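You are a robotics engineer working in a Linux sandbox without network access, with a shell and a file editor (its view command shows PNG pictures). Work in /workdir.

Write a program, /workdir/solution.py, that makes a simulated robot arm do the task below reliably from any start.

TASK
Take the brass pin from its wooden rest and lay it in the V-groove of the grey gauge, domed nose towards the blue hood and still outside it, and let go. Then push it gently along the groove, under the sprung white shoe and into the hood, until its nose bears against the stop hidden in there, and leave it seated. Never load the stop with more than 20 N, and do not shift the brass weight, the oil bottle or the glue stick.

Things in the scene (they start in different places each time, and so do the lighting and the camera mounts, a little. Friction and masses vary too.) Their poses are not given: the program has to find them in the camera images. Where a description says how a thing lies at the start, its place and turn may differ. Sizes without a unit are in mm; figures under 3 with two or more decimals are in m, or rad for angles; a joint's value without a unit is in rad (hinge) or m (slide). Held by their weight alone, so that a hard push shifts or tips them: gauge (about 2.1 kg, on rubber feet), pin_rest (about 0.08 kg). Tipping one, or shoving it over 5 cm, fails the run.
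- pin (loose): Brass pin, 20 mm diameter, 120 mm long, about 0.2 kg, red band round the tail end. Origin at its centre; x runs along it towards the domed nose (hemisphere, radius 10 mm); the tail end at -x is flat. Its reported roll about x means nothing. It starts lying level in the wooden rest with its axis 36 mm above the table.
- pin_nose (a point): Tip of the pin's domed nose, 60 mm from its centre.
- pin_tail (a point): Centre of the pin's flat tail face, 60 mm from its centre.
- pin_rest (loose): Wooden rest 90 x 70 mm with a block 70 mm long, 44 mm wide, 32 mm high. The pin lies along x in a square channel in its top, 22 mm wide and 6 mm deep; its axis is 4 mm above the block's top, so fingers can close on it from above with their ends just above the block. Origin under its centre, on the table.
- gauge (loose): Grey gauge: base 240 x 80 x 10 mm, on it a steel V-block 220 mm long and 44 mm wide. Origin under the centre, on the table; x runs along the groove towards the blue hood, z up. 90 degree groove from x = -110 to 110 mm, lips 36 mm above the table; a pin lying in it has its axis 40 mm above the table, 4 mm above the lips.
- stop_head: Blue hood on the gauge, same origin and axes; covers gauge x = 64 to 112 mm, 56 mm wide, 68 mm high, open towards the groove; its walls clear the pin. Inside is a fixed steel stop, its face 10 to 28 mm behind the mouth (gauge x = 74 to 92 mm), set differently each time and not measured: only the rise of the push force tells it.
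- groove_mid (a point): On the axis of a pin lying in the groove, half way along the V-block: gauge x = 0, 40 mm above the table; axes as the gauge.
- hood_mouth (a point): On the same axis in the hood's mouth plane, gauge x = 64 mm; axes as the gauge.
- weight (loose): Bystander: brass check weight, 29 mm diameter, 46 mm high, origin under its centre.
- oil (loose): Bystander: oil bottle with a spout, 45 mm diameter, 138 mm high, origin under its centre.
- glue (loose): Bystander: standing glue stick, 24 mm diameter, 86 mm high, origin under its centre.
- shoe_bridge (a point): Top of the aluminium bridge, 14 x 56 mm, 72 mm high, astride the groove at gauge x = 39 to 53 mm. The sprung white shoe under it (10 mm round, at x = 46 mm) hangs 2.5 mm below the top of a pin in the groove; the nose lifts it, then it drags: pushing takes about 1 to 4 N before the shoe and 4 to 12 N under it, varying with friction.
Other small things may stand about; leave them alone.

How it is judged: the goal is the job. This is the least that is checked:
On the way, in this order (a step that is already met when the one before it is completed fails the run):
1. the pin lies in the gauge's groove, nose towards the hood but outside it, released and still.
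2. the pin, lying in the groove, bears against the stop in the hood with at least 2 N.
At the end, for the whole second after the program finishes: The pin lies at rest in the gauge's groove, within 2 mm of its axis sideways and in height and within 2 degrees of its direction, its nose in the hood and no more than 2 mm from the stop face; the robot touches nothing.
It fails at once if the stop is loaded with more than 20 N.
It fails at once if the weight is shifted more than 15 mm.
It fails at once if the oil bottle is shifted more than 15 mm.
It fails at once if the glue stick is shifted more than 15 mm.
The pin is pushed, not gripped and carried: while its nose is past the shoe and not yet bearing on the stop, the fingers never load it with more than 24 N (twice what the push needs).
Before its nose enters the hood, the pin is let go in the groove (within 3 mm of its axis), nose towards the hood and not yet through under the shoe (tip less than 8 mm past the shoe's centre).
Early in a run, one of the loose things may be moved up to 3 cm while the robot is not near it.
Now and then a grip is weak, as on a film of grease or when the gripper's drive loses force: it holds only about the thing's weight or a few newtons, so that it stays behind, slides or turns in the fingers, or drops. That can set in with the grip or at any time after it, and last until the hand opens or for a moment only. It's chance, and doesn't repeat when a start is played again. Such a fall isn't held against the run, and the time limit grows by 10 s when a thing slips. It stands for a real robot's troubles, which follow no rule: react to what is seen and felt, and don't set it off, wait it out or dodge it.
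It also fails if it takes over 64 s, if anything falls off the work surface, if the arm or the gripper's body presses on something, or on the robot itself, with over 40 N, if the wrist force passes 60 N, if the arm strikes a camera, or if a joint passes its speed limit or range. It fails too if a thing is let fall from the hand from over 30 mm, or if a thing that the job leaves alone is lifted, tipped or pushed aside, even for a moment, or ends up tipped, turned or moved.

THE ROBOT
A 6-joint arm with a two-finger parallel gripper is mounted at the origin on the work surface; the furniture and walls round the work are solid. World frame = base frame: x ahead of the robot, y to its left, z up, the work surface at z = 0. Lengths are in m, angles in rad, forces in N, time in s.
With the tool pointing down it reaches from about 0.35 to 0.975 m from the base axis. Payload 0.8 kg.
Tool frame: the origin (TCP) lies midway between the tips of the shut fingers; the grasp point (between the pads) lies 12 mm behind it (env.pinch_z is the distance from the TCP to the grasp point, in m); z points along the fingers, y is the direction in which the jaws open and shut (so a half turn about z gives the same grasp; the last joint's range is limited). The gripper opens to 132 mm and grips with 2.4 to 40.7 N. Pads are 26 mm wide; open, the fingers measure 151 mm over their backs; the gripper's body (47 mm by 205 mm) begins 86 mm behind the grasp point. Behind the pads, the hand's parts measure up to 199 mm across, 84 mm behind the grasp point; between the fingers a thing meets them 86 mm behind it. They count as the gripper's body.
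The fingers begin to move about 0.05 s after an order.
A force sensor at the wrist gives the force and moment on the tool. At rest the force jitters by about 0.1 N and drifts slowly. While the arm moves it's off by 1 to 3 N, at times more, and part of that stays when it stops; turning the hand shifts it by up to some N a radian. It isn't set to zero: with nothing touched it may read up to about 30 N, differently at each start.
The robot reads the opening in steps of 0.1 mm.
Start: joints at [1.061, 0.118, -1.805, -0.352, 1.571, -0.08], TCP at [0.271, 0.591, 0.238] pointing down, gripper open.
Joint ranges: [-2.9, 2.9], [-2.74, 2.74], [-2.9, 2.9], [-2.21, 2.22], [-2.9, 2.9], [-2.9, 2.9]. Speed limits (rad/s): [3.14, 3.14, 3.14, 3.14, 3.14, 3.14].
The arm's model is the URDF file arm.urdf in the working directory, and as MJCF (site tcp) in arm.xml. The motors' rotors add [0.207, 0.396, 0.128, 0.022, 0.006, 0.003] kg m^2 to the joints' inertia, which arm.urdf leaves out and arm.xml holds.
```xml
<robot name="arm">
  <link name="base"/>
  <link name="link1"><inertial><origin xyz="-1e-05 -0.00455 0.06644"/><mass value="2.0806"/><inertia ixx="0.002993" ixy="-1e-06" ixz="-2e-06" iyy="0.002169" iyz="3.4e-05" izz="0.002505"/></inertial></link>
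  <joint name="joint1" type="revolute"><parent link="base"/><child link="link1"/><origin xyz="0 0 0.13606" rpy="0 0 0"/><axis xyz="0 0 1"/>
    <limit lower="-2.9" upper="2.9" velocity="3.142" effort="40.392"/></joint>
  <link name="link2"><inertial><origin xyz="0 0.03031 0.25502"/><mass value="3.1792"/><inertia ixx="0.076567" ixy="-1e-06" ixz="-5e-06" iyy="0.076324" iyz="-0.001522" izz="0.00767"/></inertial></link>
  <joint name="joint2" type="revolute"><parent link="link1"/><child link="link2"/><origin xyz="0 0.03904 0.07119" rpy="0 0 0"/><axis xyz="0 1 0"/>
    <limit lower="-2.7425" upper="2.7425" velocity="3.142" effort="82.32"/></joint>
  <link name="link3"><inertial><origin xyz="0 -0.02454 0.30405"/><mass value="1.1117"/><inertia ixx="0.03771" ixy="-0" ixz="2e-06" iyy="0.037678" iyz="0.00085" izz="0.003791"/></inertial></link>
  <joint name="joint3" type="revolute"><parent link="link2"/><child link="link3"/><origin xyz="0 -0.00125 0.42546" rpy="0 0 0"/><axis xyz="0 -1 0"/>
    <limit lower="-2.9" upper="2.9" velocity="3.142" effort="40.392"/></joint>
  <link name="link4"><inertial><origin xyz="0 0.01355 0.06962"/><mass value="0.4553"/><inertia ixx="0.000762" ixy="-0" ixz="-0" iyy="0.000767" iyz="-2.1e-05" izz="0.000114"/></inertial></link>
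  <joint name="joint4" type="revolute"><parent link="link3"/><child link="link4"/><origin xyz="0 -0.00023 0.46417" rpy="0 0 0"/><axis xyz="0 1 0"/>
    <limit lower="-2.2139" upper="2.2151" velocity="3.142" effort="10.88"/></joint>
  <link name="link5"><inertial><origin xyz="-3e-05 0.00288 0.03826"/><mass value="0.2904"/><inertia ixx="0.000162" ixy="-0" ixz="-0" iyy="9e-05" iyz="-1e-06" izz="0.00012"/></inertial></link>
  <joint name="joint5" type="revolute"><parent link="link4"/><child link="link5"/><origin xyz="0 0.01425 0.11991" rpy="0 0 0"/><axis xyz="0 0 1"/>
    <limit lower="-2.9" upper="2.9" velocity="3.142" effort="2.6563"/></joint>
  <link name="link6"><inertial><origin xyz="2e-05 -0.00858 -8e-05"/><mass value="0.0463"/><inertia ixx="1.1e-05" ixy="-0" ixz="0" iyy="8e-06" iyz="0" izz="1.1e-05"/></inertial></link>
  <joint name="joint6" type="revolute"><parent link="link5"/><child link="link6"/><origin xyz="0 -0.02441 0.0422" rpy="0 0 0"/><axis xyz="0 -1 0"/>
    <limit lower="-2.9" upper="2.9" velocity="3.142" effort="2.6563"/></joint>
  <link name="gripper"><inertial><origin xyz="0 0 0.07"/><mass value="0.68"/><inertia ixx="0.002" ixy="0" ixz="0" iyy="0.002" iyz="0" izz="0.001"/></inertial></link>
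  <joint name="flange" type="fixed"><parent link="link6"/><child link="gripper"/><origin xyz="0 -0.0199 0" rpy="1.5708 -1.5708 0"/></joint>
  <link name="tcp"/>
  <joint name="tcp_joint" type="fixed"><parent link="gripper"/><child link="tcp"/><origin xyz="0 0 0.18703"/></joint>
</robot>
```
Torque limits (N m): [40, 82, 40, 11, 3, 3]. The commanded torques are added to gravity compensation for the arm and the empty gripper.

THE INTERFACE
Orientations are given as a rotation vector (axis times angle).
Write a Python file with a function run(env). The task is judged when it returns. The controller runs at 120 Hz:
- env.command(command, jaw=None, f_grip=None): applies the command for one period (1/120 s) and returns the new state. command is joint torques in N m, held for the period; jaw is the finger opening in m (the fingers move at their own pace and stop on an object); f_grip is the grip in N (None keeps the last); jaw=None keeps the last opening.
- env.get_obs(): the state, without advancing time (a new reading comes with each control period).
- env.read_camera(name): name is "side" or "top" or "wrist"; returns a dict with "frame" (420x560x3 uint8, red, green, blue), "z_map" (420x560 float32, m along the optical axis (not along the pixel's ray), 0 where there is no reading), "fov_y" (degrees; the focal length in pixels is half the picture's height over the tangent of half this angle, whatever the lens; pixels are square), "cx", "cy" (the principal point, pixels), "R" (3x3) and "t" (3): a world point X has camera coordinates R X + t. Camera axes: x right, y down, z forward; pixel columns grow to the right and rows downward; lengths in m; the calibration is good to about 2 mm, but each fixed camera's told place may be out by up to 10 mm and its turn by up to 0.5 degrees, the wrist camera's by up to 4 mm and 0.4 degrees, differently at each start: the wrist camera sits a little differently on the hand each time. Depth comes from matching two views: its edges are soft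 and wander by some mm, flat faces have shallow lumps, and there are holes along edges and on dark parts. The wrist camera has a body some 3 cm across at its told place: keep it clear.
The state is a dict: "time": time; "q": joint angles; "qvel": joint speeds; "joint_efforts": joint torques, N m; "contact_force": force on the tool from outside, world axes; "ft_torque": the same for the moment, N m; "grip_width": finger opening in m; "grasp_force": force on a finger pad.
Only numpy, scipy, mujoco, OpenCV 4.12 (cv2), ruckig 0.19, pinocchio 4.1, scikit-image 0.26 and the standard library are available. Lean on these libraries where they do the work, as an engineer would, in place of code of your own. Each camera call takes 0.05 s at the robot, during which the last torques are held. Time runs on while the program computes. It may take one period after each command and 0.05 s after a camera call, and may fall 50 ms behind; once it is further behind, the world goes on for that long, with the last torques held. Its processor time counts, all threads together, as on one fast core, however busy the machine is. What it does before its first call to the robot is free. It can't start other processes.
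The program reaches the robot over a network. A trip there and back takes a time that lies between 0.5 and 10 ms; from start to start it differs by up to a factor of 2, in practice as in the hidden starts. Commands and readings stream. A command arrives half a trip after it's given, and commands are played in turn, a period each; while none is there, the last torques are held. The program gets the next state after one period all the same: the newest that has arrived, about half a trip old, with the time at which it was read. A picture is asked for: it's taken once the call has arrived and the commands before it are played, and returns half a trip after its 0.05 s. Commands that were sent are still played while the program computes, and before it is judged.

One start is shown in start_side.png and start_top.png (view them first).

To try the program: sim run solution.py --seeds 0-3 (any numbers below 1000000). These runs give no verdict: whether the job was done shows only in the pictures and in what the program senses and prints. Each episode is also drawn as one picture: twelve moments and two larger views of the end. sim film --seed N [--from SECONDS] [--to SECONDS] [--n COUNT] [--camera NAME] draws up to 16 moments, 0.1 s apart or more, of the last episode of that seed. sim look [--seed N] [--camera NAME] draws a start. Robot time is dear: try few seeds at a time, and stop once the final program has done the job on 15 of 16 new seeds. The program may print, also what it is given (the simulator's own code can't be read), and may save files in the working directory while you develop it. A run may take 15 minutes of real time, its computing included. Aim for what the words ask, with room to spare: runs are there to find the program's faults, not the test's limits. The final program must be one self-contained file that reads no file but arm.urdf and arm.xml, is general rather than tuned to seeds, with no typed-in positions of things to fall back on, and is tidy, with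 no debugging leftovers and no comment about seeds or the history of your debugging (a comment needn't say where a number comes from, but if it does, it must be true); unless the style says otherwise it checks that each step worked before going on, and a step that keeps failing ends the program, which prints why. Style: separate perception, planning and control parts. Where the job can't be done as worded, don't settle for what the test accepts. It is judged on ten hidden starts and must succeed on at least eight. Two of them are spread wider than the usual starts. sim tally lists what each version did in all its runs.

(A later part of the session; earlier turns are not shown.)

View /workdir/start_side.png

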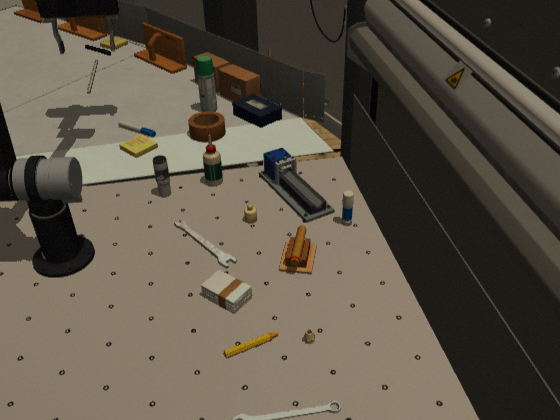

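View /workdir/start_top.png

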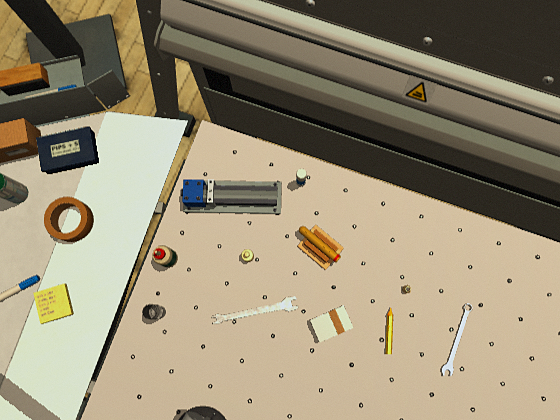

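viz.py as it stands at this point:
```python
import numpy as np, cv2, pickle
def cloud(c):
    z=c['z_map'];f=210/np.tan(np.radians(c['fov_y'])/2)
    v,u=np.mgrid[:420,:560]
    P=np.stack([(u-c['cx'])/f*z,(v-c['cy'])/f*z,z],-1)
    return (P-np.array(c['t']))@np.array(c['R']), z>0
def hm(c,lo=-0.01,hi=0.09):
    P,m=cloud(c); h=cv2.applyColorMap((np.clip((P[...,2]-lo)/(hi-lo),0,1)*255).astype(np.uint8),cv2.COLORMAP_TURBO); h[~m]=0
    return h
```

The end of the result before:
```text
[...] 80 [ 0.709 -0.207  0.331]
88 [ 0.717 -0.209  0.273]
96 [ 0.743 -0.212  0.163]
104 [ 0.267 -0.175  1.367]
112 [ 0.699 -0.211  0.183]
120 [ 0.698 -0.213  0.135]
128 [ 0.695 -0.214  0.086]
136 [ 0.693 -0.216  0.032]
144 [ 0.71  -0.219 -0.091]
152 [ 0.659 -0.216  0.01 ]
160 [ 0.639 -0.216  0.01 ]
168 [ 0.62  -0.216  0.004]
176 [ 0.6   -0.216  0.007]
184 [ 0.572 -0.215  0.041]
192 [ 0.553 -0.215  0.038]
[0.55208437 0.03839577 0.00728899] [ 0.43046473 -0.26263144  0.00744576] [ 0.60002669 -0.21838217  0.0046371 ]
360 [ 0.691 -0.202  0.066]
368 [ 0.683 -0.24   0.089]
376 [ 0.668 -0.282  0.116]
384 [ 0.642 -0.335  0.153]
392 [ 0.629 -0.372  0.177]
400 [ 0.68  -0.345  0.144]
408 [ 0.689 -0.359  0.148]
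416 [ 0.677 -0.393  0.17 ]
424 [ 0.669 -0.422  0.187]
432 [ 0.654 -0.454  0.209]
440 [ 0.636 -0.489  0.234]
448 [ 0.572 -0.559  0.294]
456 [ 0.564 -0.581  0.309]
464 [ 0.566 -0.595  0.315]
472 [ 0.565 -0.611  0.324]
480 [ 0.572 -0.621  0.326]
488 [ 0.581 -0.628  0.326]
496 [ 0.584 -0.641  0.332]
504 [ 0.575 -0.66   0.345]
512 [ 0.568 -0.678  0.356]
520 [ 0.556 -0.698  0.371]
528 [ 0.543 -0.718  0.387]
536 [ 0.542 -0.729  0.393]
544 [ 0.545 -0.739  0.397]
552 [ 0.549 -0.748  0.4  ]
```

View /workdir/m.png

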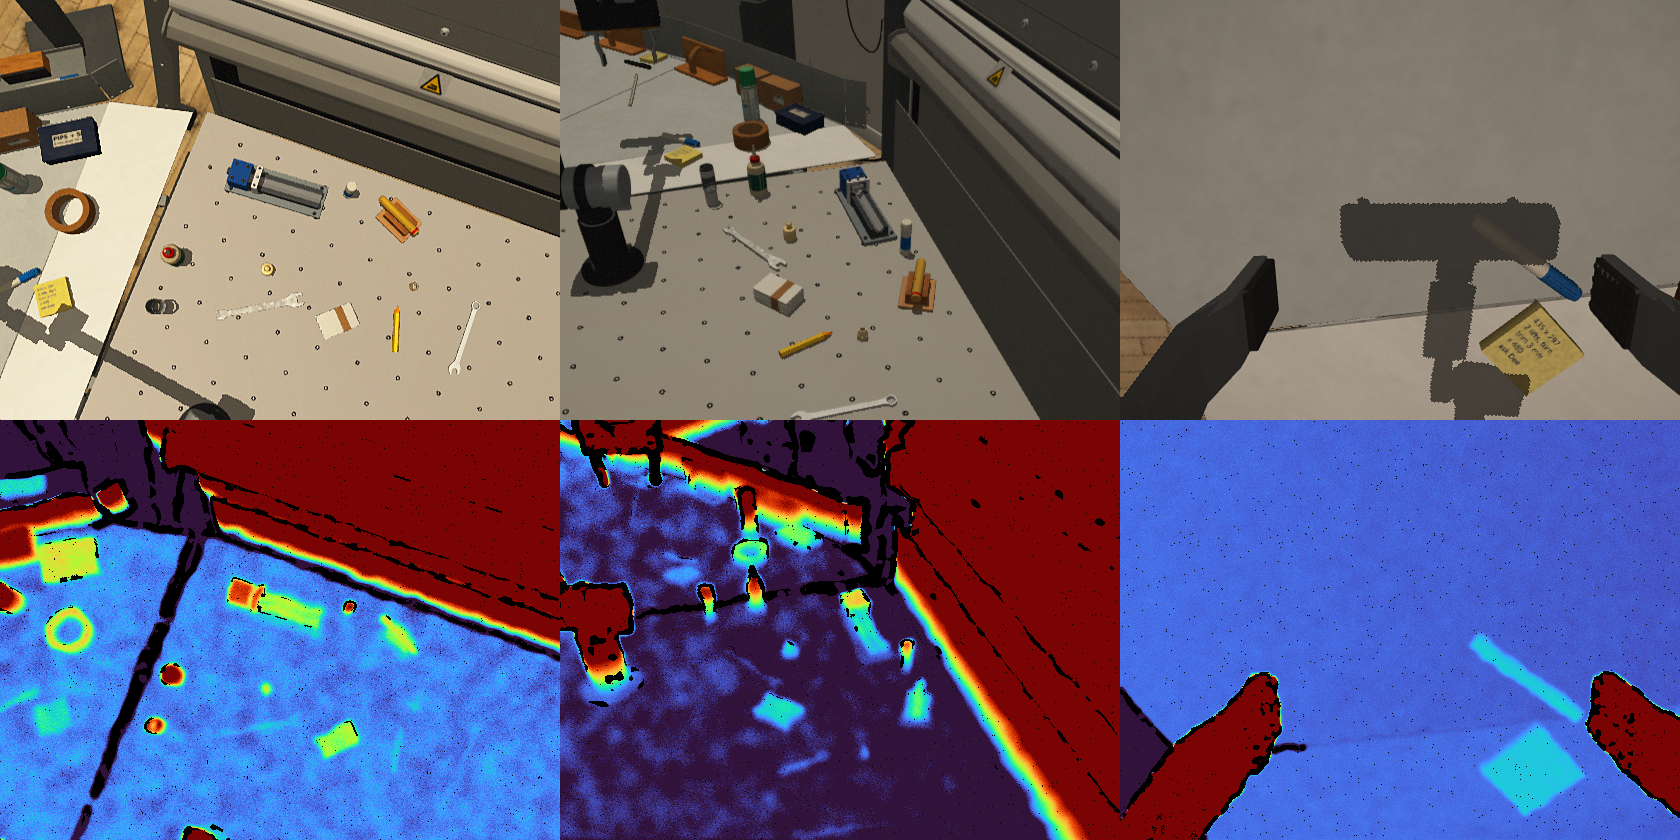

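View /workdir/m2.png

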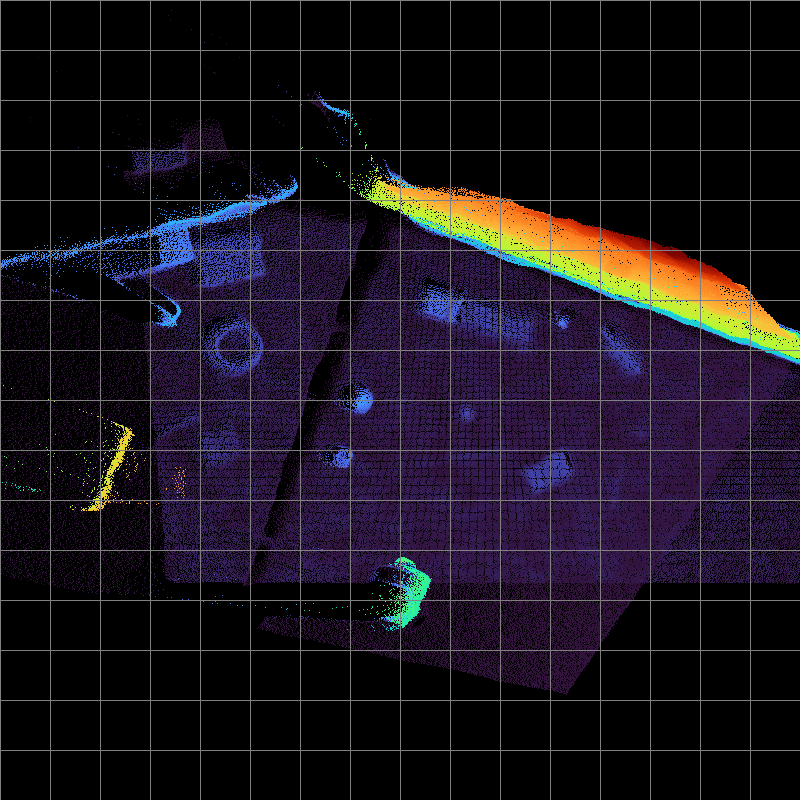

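```bash
cd /workdir; cat > ident.py <<'E'
import numpy as np, pickle, mujoco, time
from scipy.spatial.transform import Rotation as Ro
m=mujoco.MjModel.from_xml_path('arm.xml'); m.opt.gravity[:]=0; d=mujoco.MjData(m)
def fk(q):
    d.qpos[:]=q; mujoco.mj_kinematics(m,d); mujoco.mj_comPos(m,d)
    J=np.zeros((6,6)); mujoco.mj_jacSite(m,d,J[:3],J[3:],0)
    return d.site_xpos[0].copy(), d.site_xmat[0].reshape(3,3).copy(), J
def ik(p,R,q):
    q=q.copy()
    for i in range(100):
        a,b,J=fk(q); e=np.r_[p-a,Ro.from_matrix(R@b.T).as_rotvec()]
        s=np.linalg.solve(J,e); q+=s*min(1,0.2/max(1e-9,abs(s).max()))
    return q
def down(y): return np.array([[np.cos(y),np.sin(y),0],[np.sin(y),-np.cos(y),0],[0,0,-1]])
def run(env):
    o=env.get_obs(); log=[]; pics=[]; I=np.zeros(6); S={'o':o,'q':o['q'].copy()}
    p,R,_=fk(o['q']); c=env.read_camera('wrist')
    print('cam in tool',R.T@(-c['R'].T@c['t']-p),R.T@c['R'].T, 'R',R)
    side=np.sign((R.T@(-c['R'].T@c['t']-p))[0])
    def step(q,v,a,jaw):
        o=S['o']; d.qpos[:]=o['q']; d.qvel[:]=v; mujoco.mj_forward(m,d)
        M=np.zeros((6,6)); mujoco.mj_fullM(m,d,M) if False else None
        e=q-o['q']; I[:]+=np.clip(e,-.02,.02)/120
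        acc=a+300*e+26*(v-o['qvel'])+1200*I; t=np.zeros(6); mujoco.mj_mulM(m,d,t,acc)
        t+=d.qfrc_bias+np.array([0,0,0,2,2,1])*(e+4*I)
        S['o']=env.command(t,jaw=jaw); o=S['o']
        log.append(np.r_[o['time'],o['q'],o['qvel'],t,q,v,o['joint_efforts'],o['contact_force'],o['ft_torque'],o['grip_width']])
    def go(q1,T,jaw,hold=0.5):
        q0=S['q']; D=q1-q0
        for k in range(int((T+hold)*120)):
            s=min(1,k/120/T); step(q0+D*(10*s**3-15*s**4+6*s**5),D*(30*s**2-60*s**3+30*s**4)/T,D*(60*s-180*s**2+120*s**3)/T/T,jaw)
        S['q']=q1; print('err',(q1-S['o']['q']).round(4),(fk(q1)[0]-fk(S['o']['q'])[0]).round(4))
    def snap():
        pics.append((S['o'],env.read_camera('wrist')))
    off=np.pi if side>0 else 0
    def P(x,y,z,yaw): 
        q=ik(np.array([x,y,z]),down(yaw+off),S['q']); q[5]=(q[5]+np.pi)%(2*np.pi)-np.pi; print(q.round(2)); return q
    go(P(0.45,-0.40,0.25,0.8),2.5,0.132)
    go(P(0.49,-0.43,0.15,0.8),1,0.132); snap()
    go(P(0.50,-0.44,0.085,0.8),1,0.04); snap()
    go(P(0.50,-0.44,0.16,0.8),1,0.04)
    go(P(0.56,-0.14,0.16,1.26),1.5,0.02); snap()
    go(P(0.555,-0.17,0.10,1.26),1,0.0); snap()
    go(P(0.555,-0.17,0.10,1.26),.1,0.132,1); snap()
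    pics.append((S['o'],env.read_camera('side'))); pics.append((S['o'],env.read_camera('top')))
    q=P(0.42,-0.14,0.25,1.26); go(q,1,0.04)
    for T in (0.7,2):
        go(q+np.array([.15,-.1,.1,.3,.3,.4]),T,0.04,.2); go(q,T,0.04,.2)
    pickle.dump((np.array(log),pics),open('data/ident.pkl','wb'))
E
sim run ident.py --seeds 0
```

```text
seed 0: ran (21.6 s)
  peaks (forces smoothed over 0.04 s; joint_speed as a share of its limit): {'wrist_N': 27.54, 'joint_speed': 0.82}
  printed:
    cam in tool [ 0.0798573  -0.01325105 -0.16736214] [[-1.17358268e-04 -9.60701616e-01 -2.77583125e-01]
     [ 9.99999238e-01  2.28350432e-04 -1.21309538e-03]
     [ 1.22880892e-03 -2.77583056e-01  9.60700857e-01]] R [[ 0.41605754  0.90911727 -0.02004782]
     [ 0.90835508 -0.41653161 -0.03731582]
     [-0.04227501 -0.00268501 -0.9991024 ]]
    [-0.81 -0.   -1.91 -0.33  1.57  1.53]
    err [ 0.0011  0.0007 -0.0004 -0.0081 -0.0043 -0.0553] [ 0.0009 -0.0015  0.0006]
    [-0.8   0.22 -1.9  -0.55  1.57  1.54]
    err [-0.0016 -0.0014  0.0038  0.04    0.0138  0.0011] [-0.0035  0.0067 -0.0036]
    [-0.8   0.34 -1.91 -0.68  1.57  1.54]
    err [ 0.0013 -0.0021 -0.0099 -0.0246  0.015  -0.0045] [0.0036 0.0025 0.0002]
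    [-0.8   0.23 -1.85 -0.52  1.57  1.54]
    err [1.000e-04 5.400e-03 6.800e-03 1.061e-01 7.500e-03 6.200e-03] [-0.0132  0.0161 -0.0182]
    [-0.33  0.04 -2.08 -0.55  1.57  1.55]
    err [-0.0005  0.0013  0.0035 -0.0045  0.0068  0.0404] [0.0029 0.0004 0.0019]
    [-0.39  0.14 -2.13 -0.69  1.57  1.49]
    err [ 0.0042  0.0003 -0.0019 -0.0415 -0.0077 -0.017 ] [ 0.0081 -0.0026  0.0054]
    [-0.39  0.14 -2.13 -0.69  1.57  1.49]
    err [ 0.0007  0.0004  0.0023  0.0045 -0.0057  0.0025] [-0.0002 -0.0009  0.0003]
    [-0.44 -0.42 -2.24 -0.25  1.57  1.44]
    err [ 0.0007 -0.0001 -0.0085 -0.0095 -0.0122  0.0126] [-0.0018 -0.002  -0.0036]
    err [ 0.0013  0.0052  0.0077 -0.0174 -0.0227  0.0143] [ 0.0048 -0.0061  0.0034]
    err [-0.0037 -0.0078 -0.0144  0.0092  0.0153 -0.0413] [-0.0058  0.0048 -0.0069]
    err [-0.0024  0.001   0.0023 -0.0016  0.002  -0.0154] [ 0.0012 -0.0009  0.0013]
    err [-0.0015 -0.0012 -0.0195 -0.0163 -0.0013  0.0142] [-0.003   0.0004 -0.0088]
seed 0 drawn, picture: /workdir/pics/film_2_0.png
1 run
```

```bash
cd /workdir; python -c "import matplotlib; print(1)"; cat >> viz.py <<'E'
def plot(series,fn,W=1500,H=200):
    rows=[]
    for name,t,ys in series:
        im=np.full((H,W,3),255,np.uint8); ys=np.array(ys,float).reshape(-1,len(t)); lo,hi=np.nanmin(ys),np.nanmax(ys)+1e-9
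        X=lambda t_:(t_-t.min())/(np.ptp(t)+1e-9)*(W-1); Y=lambda y:(H-5)-(y-lo)/(hi-lo)*(H-10)
        cv2.line(im,(0,int(Y(0))),(W,int(Y(0))),(200,200,200))
        for s in range(int(t.min())+1,int(t.max())+1): cv2.line(im,(int(X(s)),0),(int(X(s)),H),(230,230,230)); cv2.putText(im,str(s),(int(X(s)),H-3),0,.35,(0,0,0))
        for y,c in zip(ys,[(0,0,255),(0,150,0),(255,0,0),(0,0,0),(200,0,200),(0,180,180)]):
            cv2.polylines(im,[np.c_[X(t),Y(y)].astype(np.int32)],False,c)
        cv2.putText(im,f'{name} [{lo:.4g},{hi:.4g}]',(5,15),0,.5,(0,0,0)); rows.append(im)
    cv2.imwrite(fn,np.vstack(rows))
E
python -c "
from viz import *
L,p=pickle.load(open('data/ident.pkl','rb'))
cv2.imwrite('m.png',np.vstack([np.hstack([p[i][1]['frame'][...,::-1] for i in (0,1,2)]),np.hstack([hm(p[i][1]) for i in (0,1,2)]),np.hstack([p[i][1]['frame'][...,::-1] for i in (3,4,5)]),np.hstack([hm(p[i][1]) for i in (3,4,5)])]))
t=L[:,0]
plot([('e%d'%j,t,[L[:,19+j]-L[:,1+j],L[:,7+j]*.1,L[:,25+j]*.1]) for j in range(6)]+[('F',t,L[:,37:40].T),('w',t,L[:,43])],'m2.png')
print(np.unique(np.diff(t).round(4),return_counts=True))
"
```

View /workdir/m.png

View /workdir/m2.png

```text
(array([0.0083, 0.0084, 0.075 , 0.1917]), array([1579,  789,    4,    1]))
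Traceback (most recent call last):
  File "<string>", line 1, in <module>
    import matplotlib; print(1)
    ^^^^^^^^^^^^^^^^^
ModuleNotFoundError: No module named 'matplotlib'
```

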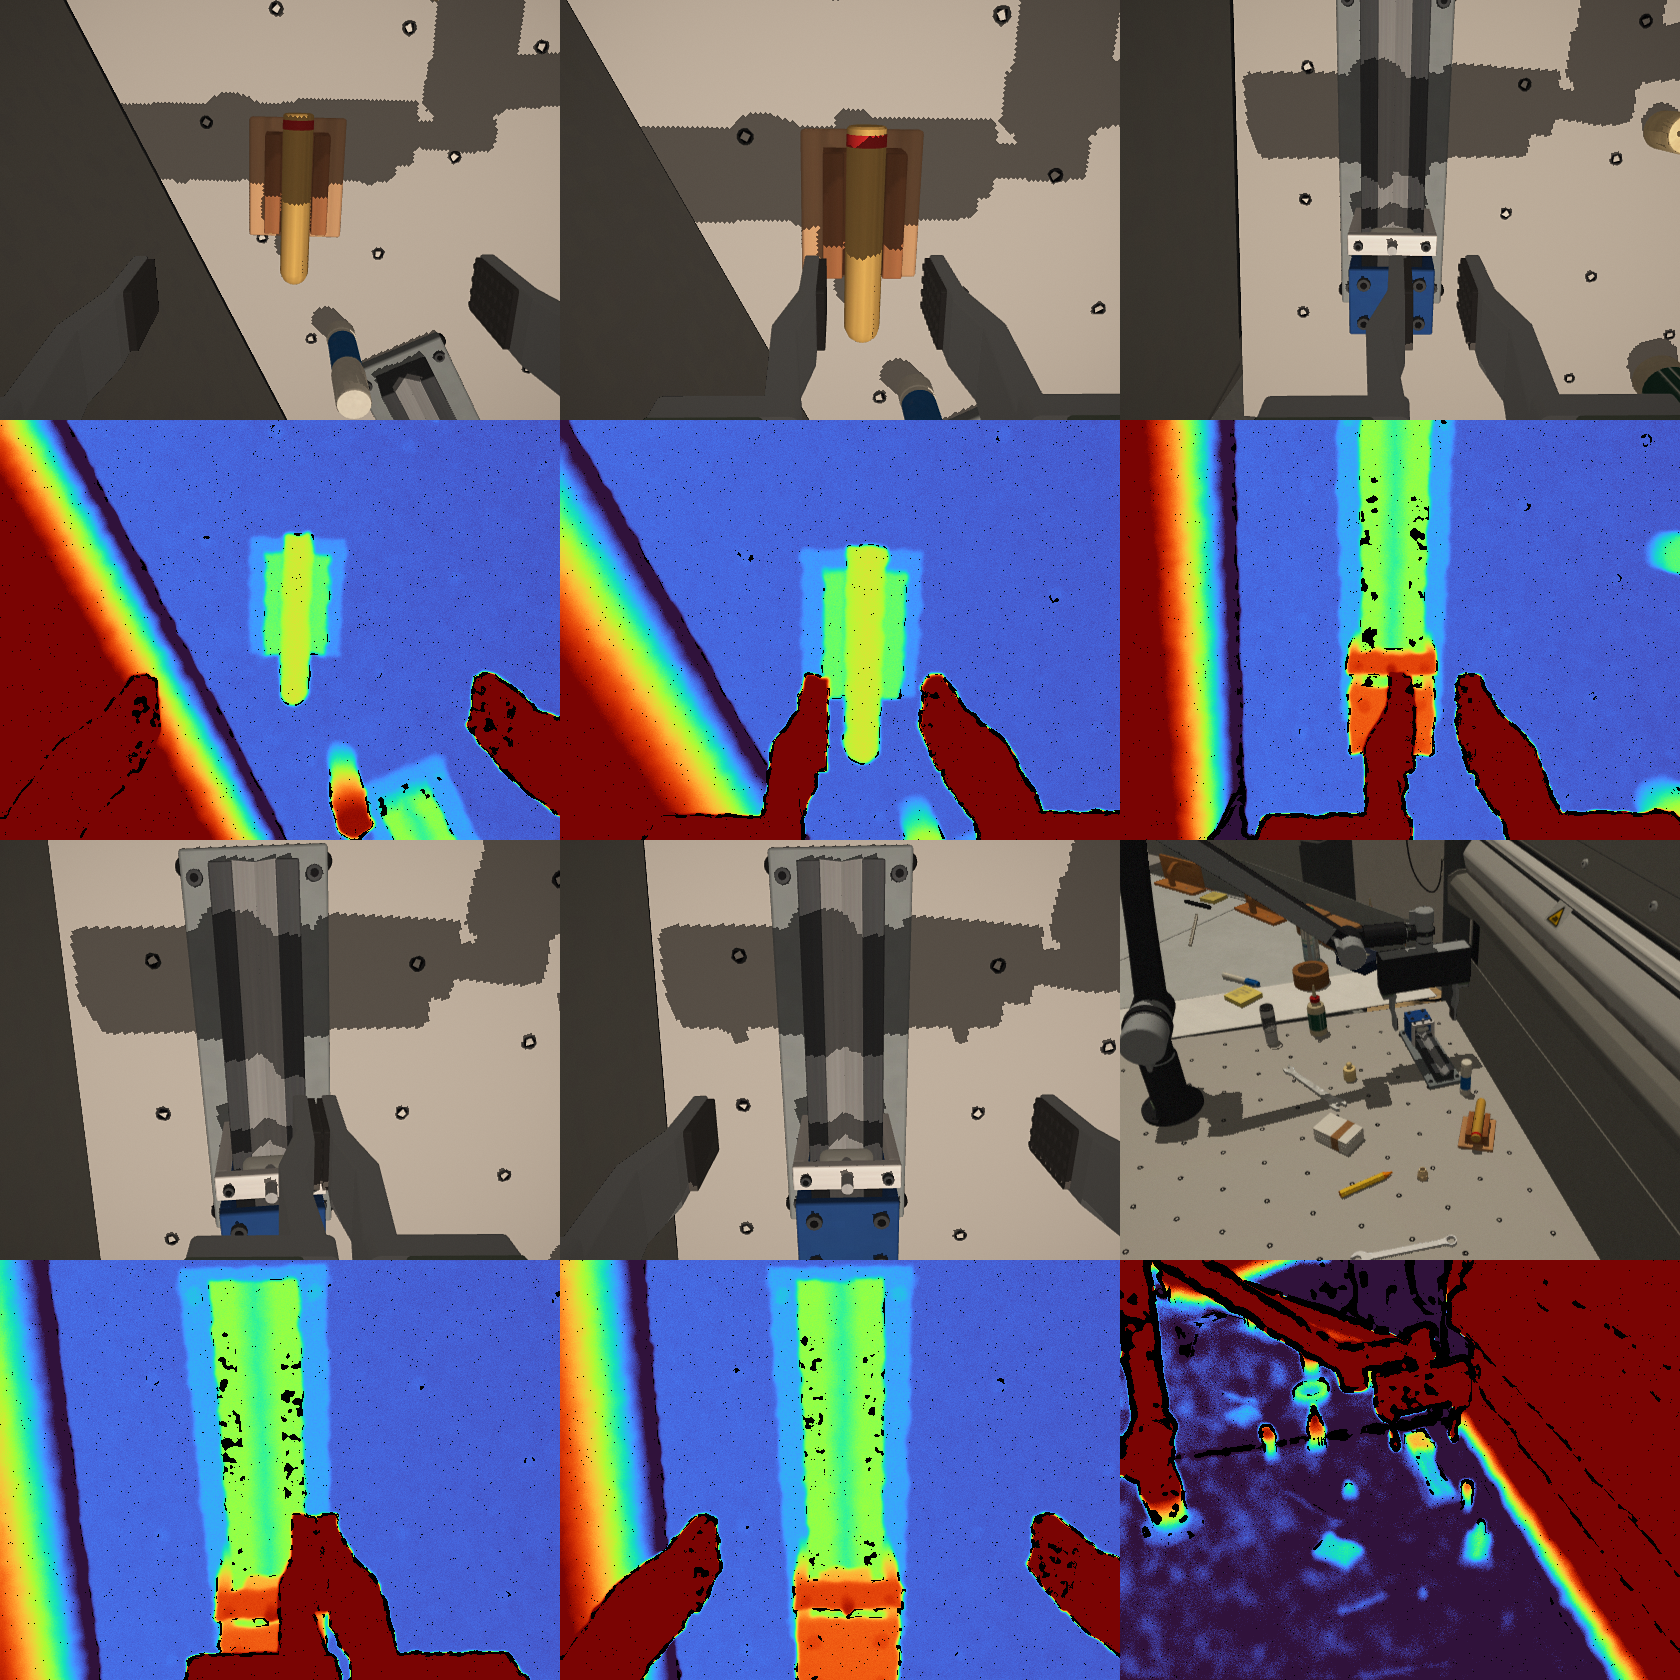

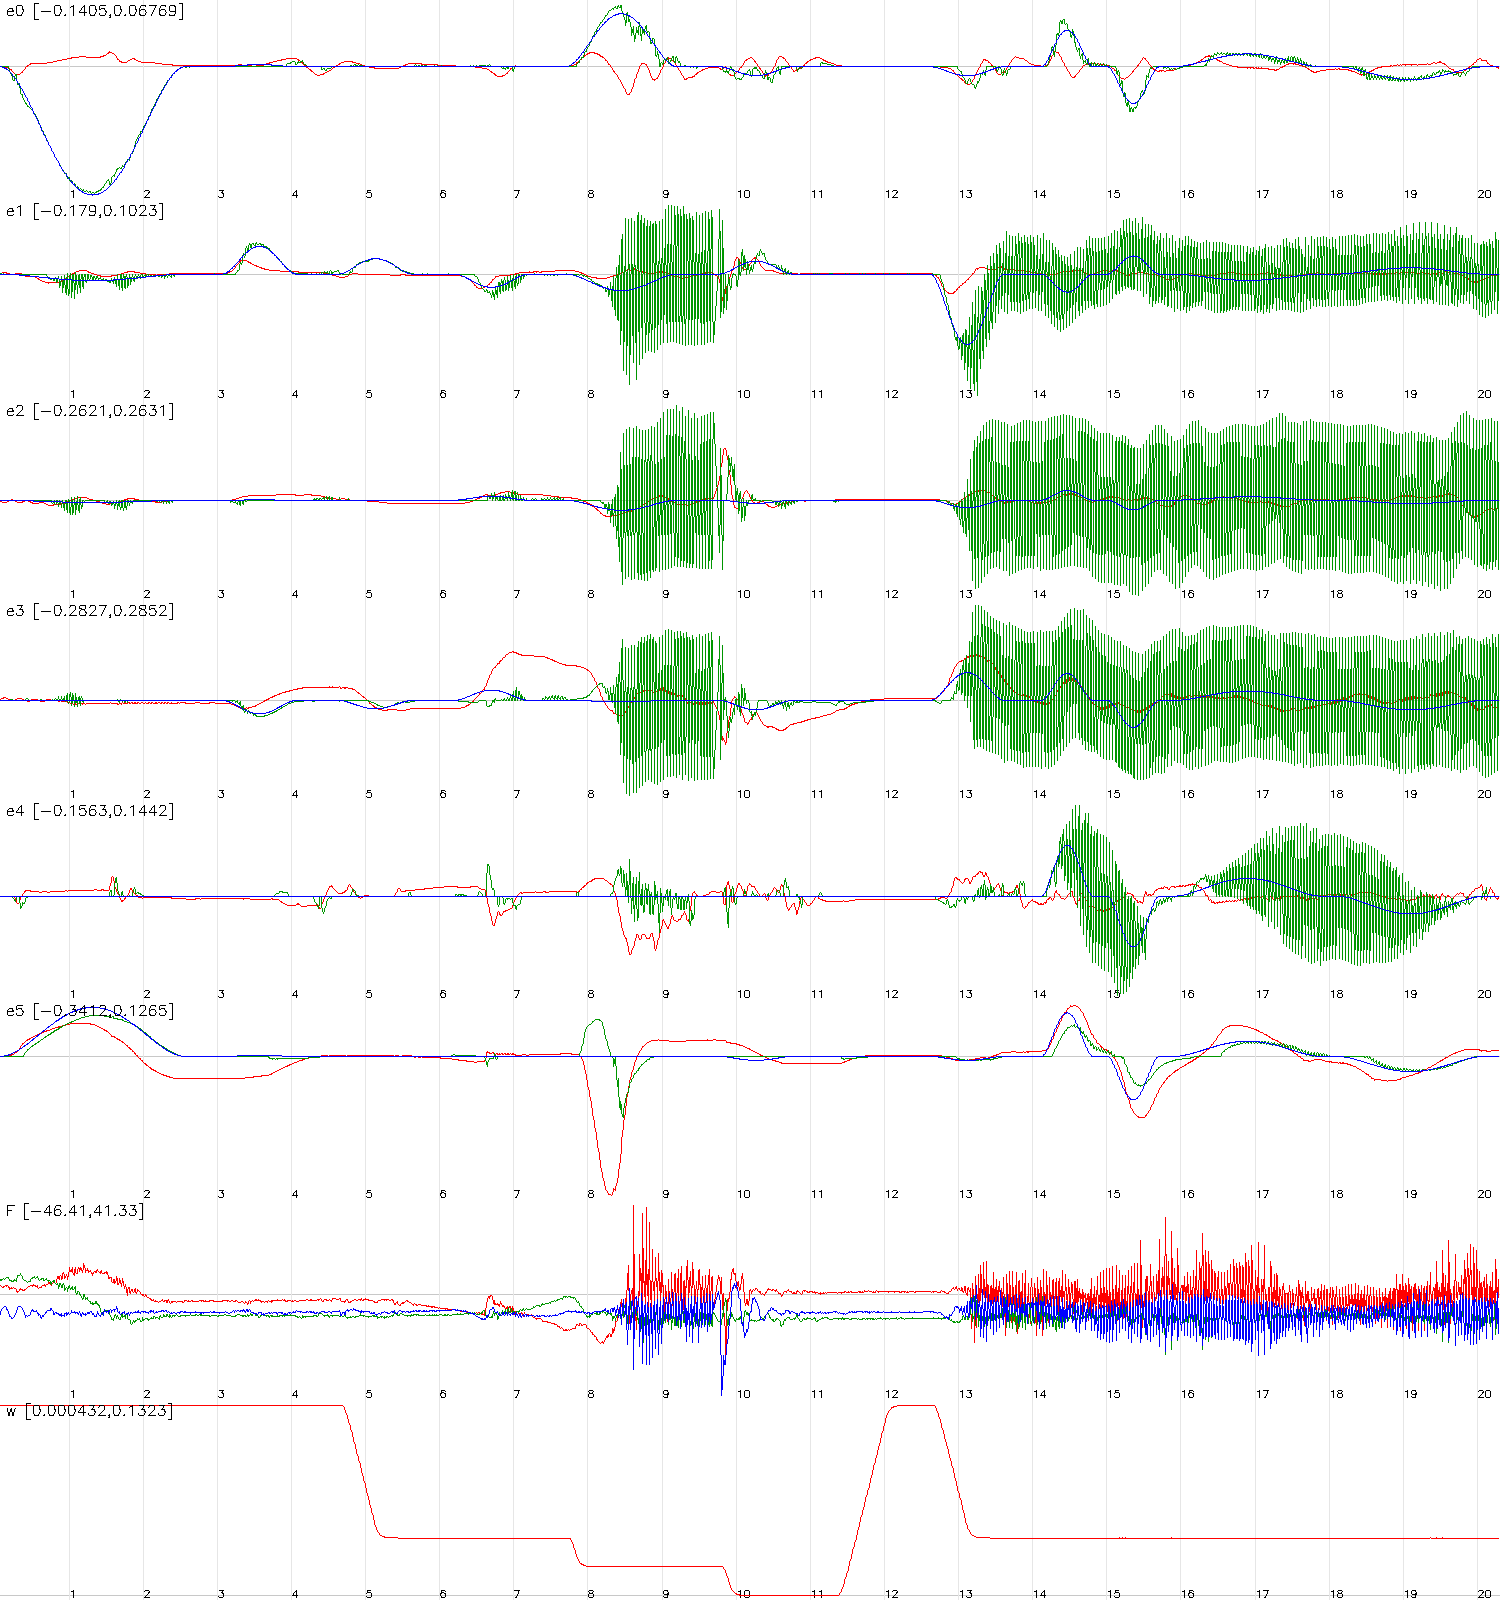

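```bash
cd /workdir; cat > an.py <<'E'
from viz import *
import mujoco
L,p=pickle.load(open('data/ident.pkl','rb'))
t=L[:,0];q=L[:,1:7];v=L[:,7:13];u=L[:,13:19];ef=L[:,31:37]
m=mujoco.MjModel.from_xml_path('arm.xml');d=mujoco.MjData(m)
G=[]
for a in q:
    d.qpos[:]=a;mujoco.mj_forward(m,d);G.append(d.qfrc_bias.copy())
G=np.array(G)
M=np.zeros((6,6))
for i in range(6): mujoco.mj_mulM(m,d,M[i],np.eye(6)[i])
np.set_printoptions(precision=4,suppress=True,linewidth=160);print(M)
k=t<8.2
plot([('u%d'%j,t[k],[u[k,j],(ef-G)[k,j],np.sign(v[k,j])*(abs(v[k,j])>.02)*.3]) for j in range(6)]+[('F',t[k],L[k,37:40].T),('T',t[k],L[k,40:43].T)],'m.png')
k=(t>16)&(t<16.4)
plot([('u%d'%j,t[k],[u[k,j],(ef-G)[k,j],v[k,j]*np.std(u[k,j])/np.std(v[k,j]),np.gradient(q[k,j])*120*np.std(u[k,j])/np.std(v[k,j])]) for j in range(6)],'m2.png')
k=(t>15.8)&(t<20)
for j in range(6):
    F=lambda x:np.fft.rfft((x[k]-x[k].mean())*np.hanning(k.sum()));V=F(v[:,j]);i=np.argmax(abs(V[20:]))+20;f=i*120/k.sum()
    H=V[i]/F(u[:,j])[i];print(j,f,'Jeff',1/abs(H)/(2*np.pi*f),np.degrees(np.angle(H)),'ef',abs(F(ef[:,j])[i]/F(u[:,j])[i]),np.degrees(np.angle(F(ef[:,j])[i]/F(u[:,j])[i])), 'v/q',abs(V[i]/F(q[:,j])[i])/(2*np.pi*f),np.degrees(np.angle(V[i]/F(q[:,j])[i])))
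k=(t>11.8)&(t<12.5);print(v[k].std(0),q[k].std(0)*1e3,ef[k].std(0),L[k,37:43].std(0))
print([np.diff(np.unique(q[k,j]))[:3]*1e3 for j in range(6)])
E
python an.py
```

View /workdir/m.png

View /workdir/m2.png

View /workdir/pics/film_2_0.png

```text
[[ 0.59   -0.0752 -0.013   0.0041  0.0347 -0.001 ]
 [-0.0752  1.1862 -0.3654  0.0732 -0.      0.    ]
 [-0.013  -0.3654  0.8193 -0.1371  0.0001 -0.    ]
 [ 0.0041  0.0732 -0.1371  0.062  -0.      0.    ]
 [ 0.0347 -0.      0.0001 -0.      0.0167 -0.    ]
 [-0.001   0.     -0.      0.     -0.      0.0035]]
0 24.095427435387673 Jeff 0.38522004648318414 -120.65342993828017 ef 0.26667964796605026 -83.53416635367283 v/q 0.6036340241792254 -90.44414864439094
1 24.095427435387673 Jeff 0.4948832086585439 -109.57193025456753 ef 0.41362277961343236 -96.31873116189757 v/q 13.61834195225827 86.2933753408558
2 24.095427435387673 Jeff 0.17672893410824525 -108.0062770218482 ef 0.21633805700769612 -140.22165910239173 v/q 7.315031132014119 -102.05056661386976
3 24.095427435387673 Jeff 0.03639946248284568 -106.69505851491058 ef 0.18149329606094644 -153.80378184215903 v/q 3.275683479514859 85.00338570230656
4 24.095427435387673 Jeff 0.009973441760761736 -107.09867678456676 ef 0.18493841901176594 -143.35843168685665 v/q 7.242383166141681 107.48669032450948
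5 24.095427435387673 Jeff 0.008205568015349848 -101.43870948404071 ef 0.41565094242635564 -80.92887285836314 v/q 0.3672156859252422 -110.95736583152431
[0.0008 0.0008 0.0007 0.0076 0.0008 0.0022] [0.0314 0.0208 0.0184 0.8074 0.0964 0.113 ] [0.047  0.0421 0.2548 0.0059 0.0234 0.0049] [0.1692 0.1742 0.1514 0.0051 0.004  0.0039]
[array([0.0007, 0.0189, 0.0016]), array([0.0086, 0.0018, 0.0033]), array([0.0156, 0.0027, 0.0009]), array([0.0076, 0.0012, 0.0018]), array([0.0244, 0.0005, 0.0752]), array([0.0016, 0.0041, 0.0019])]
```

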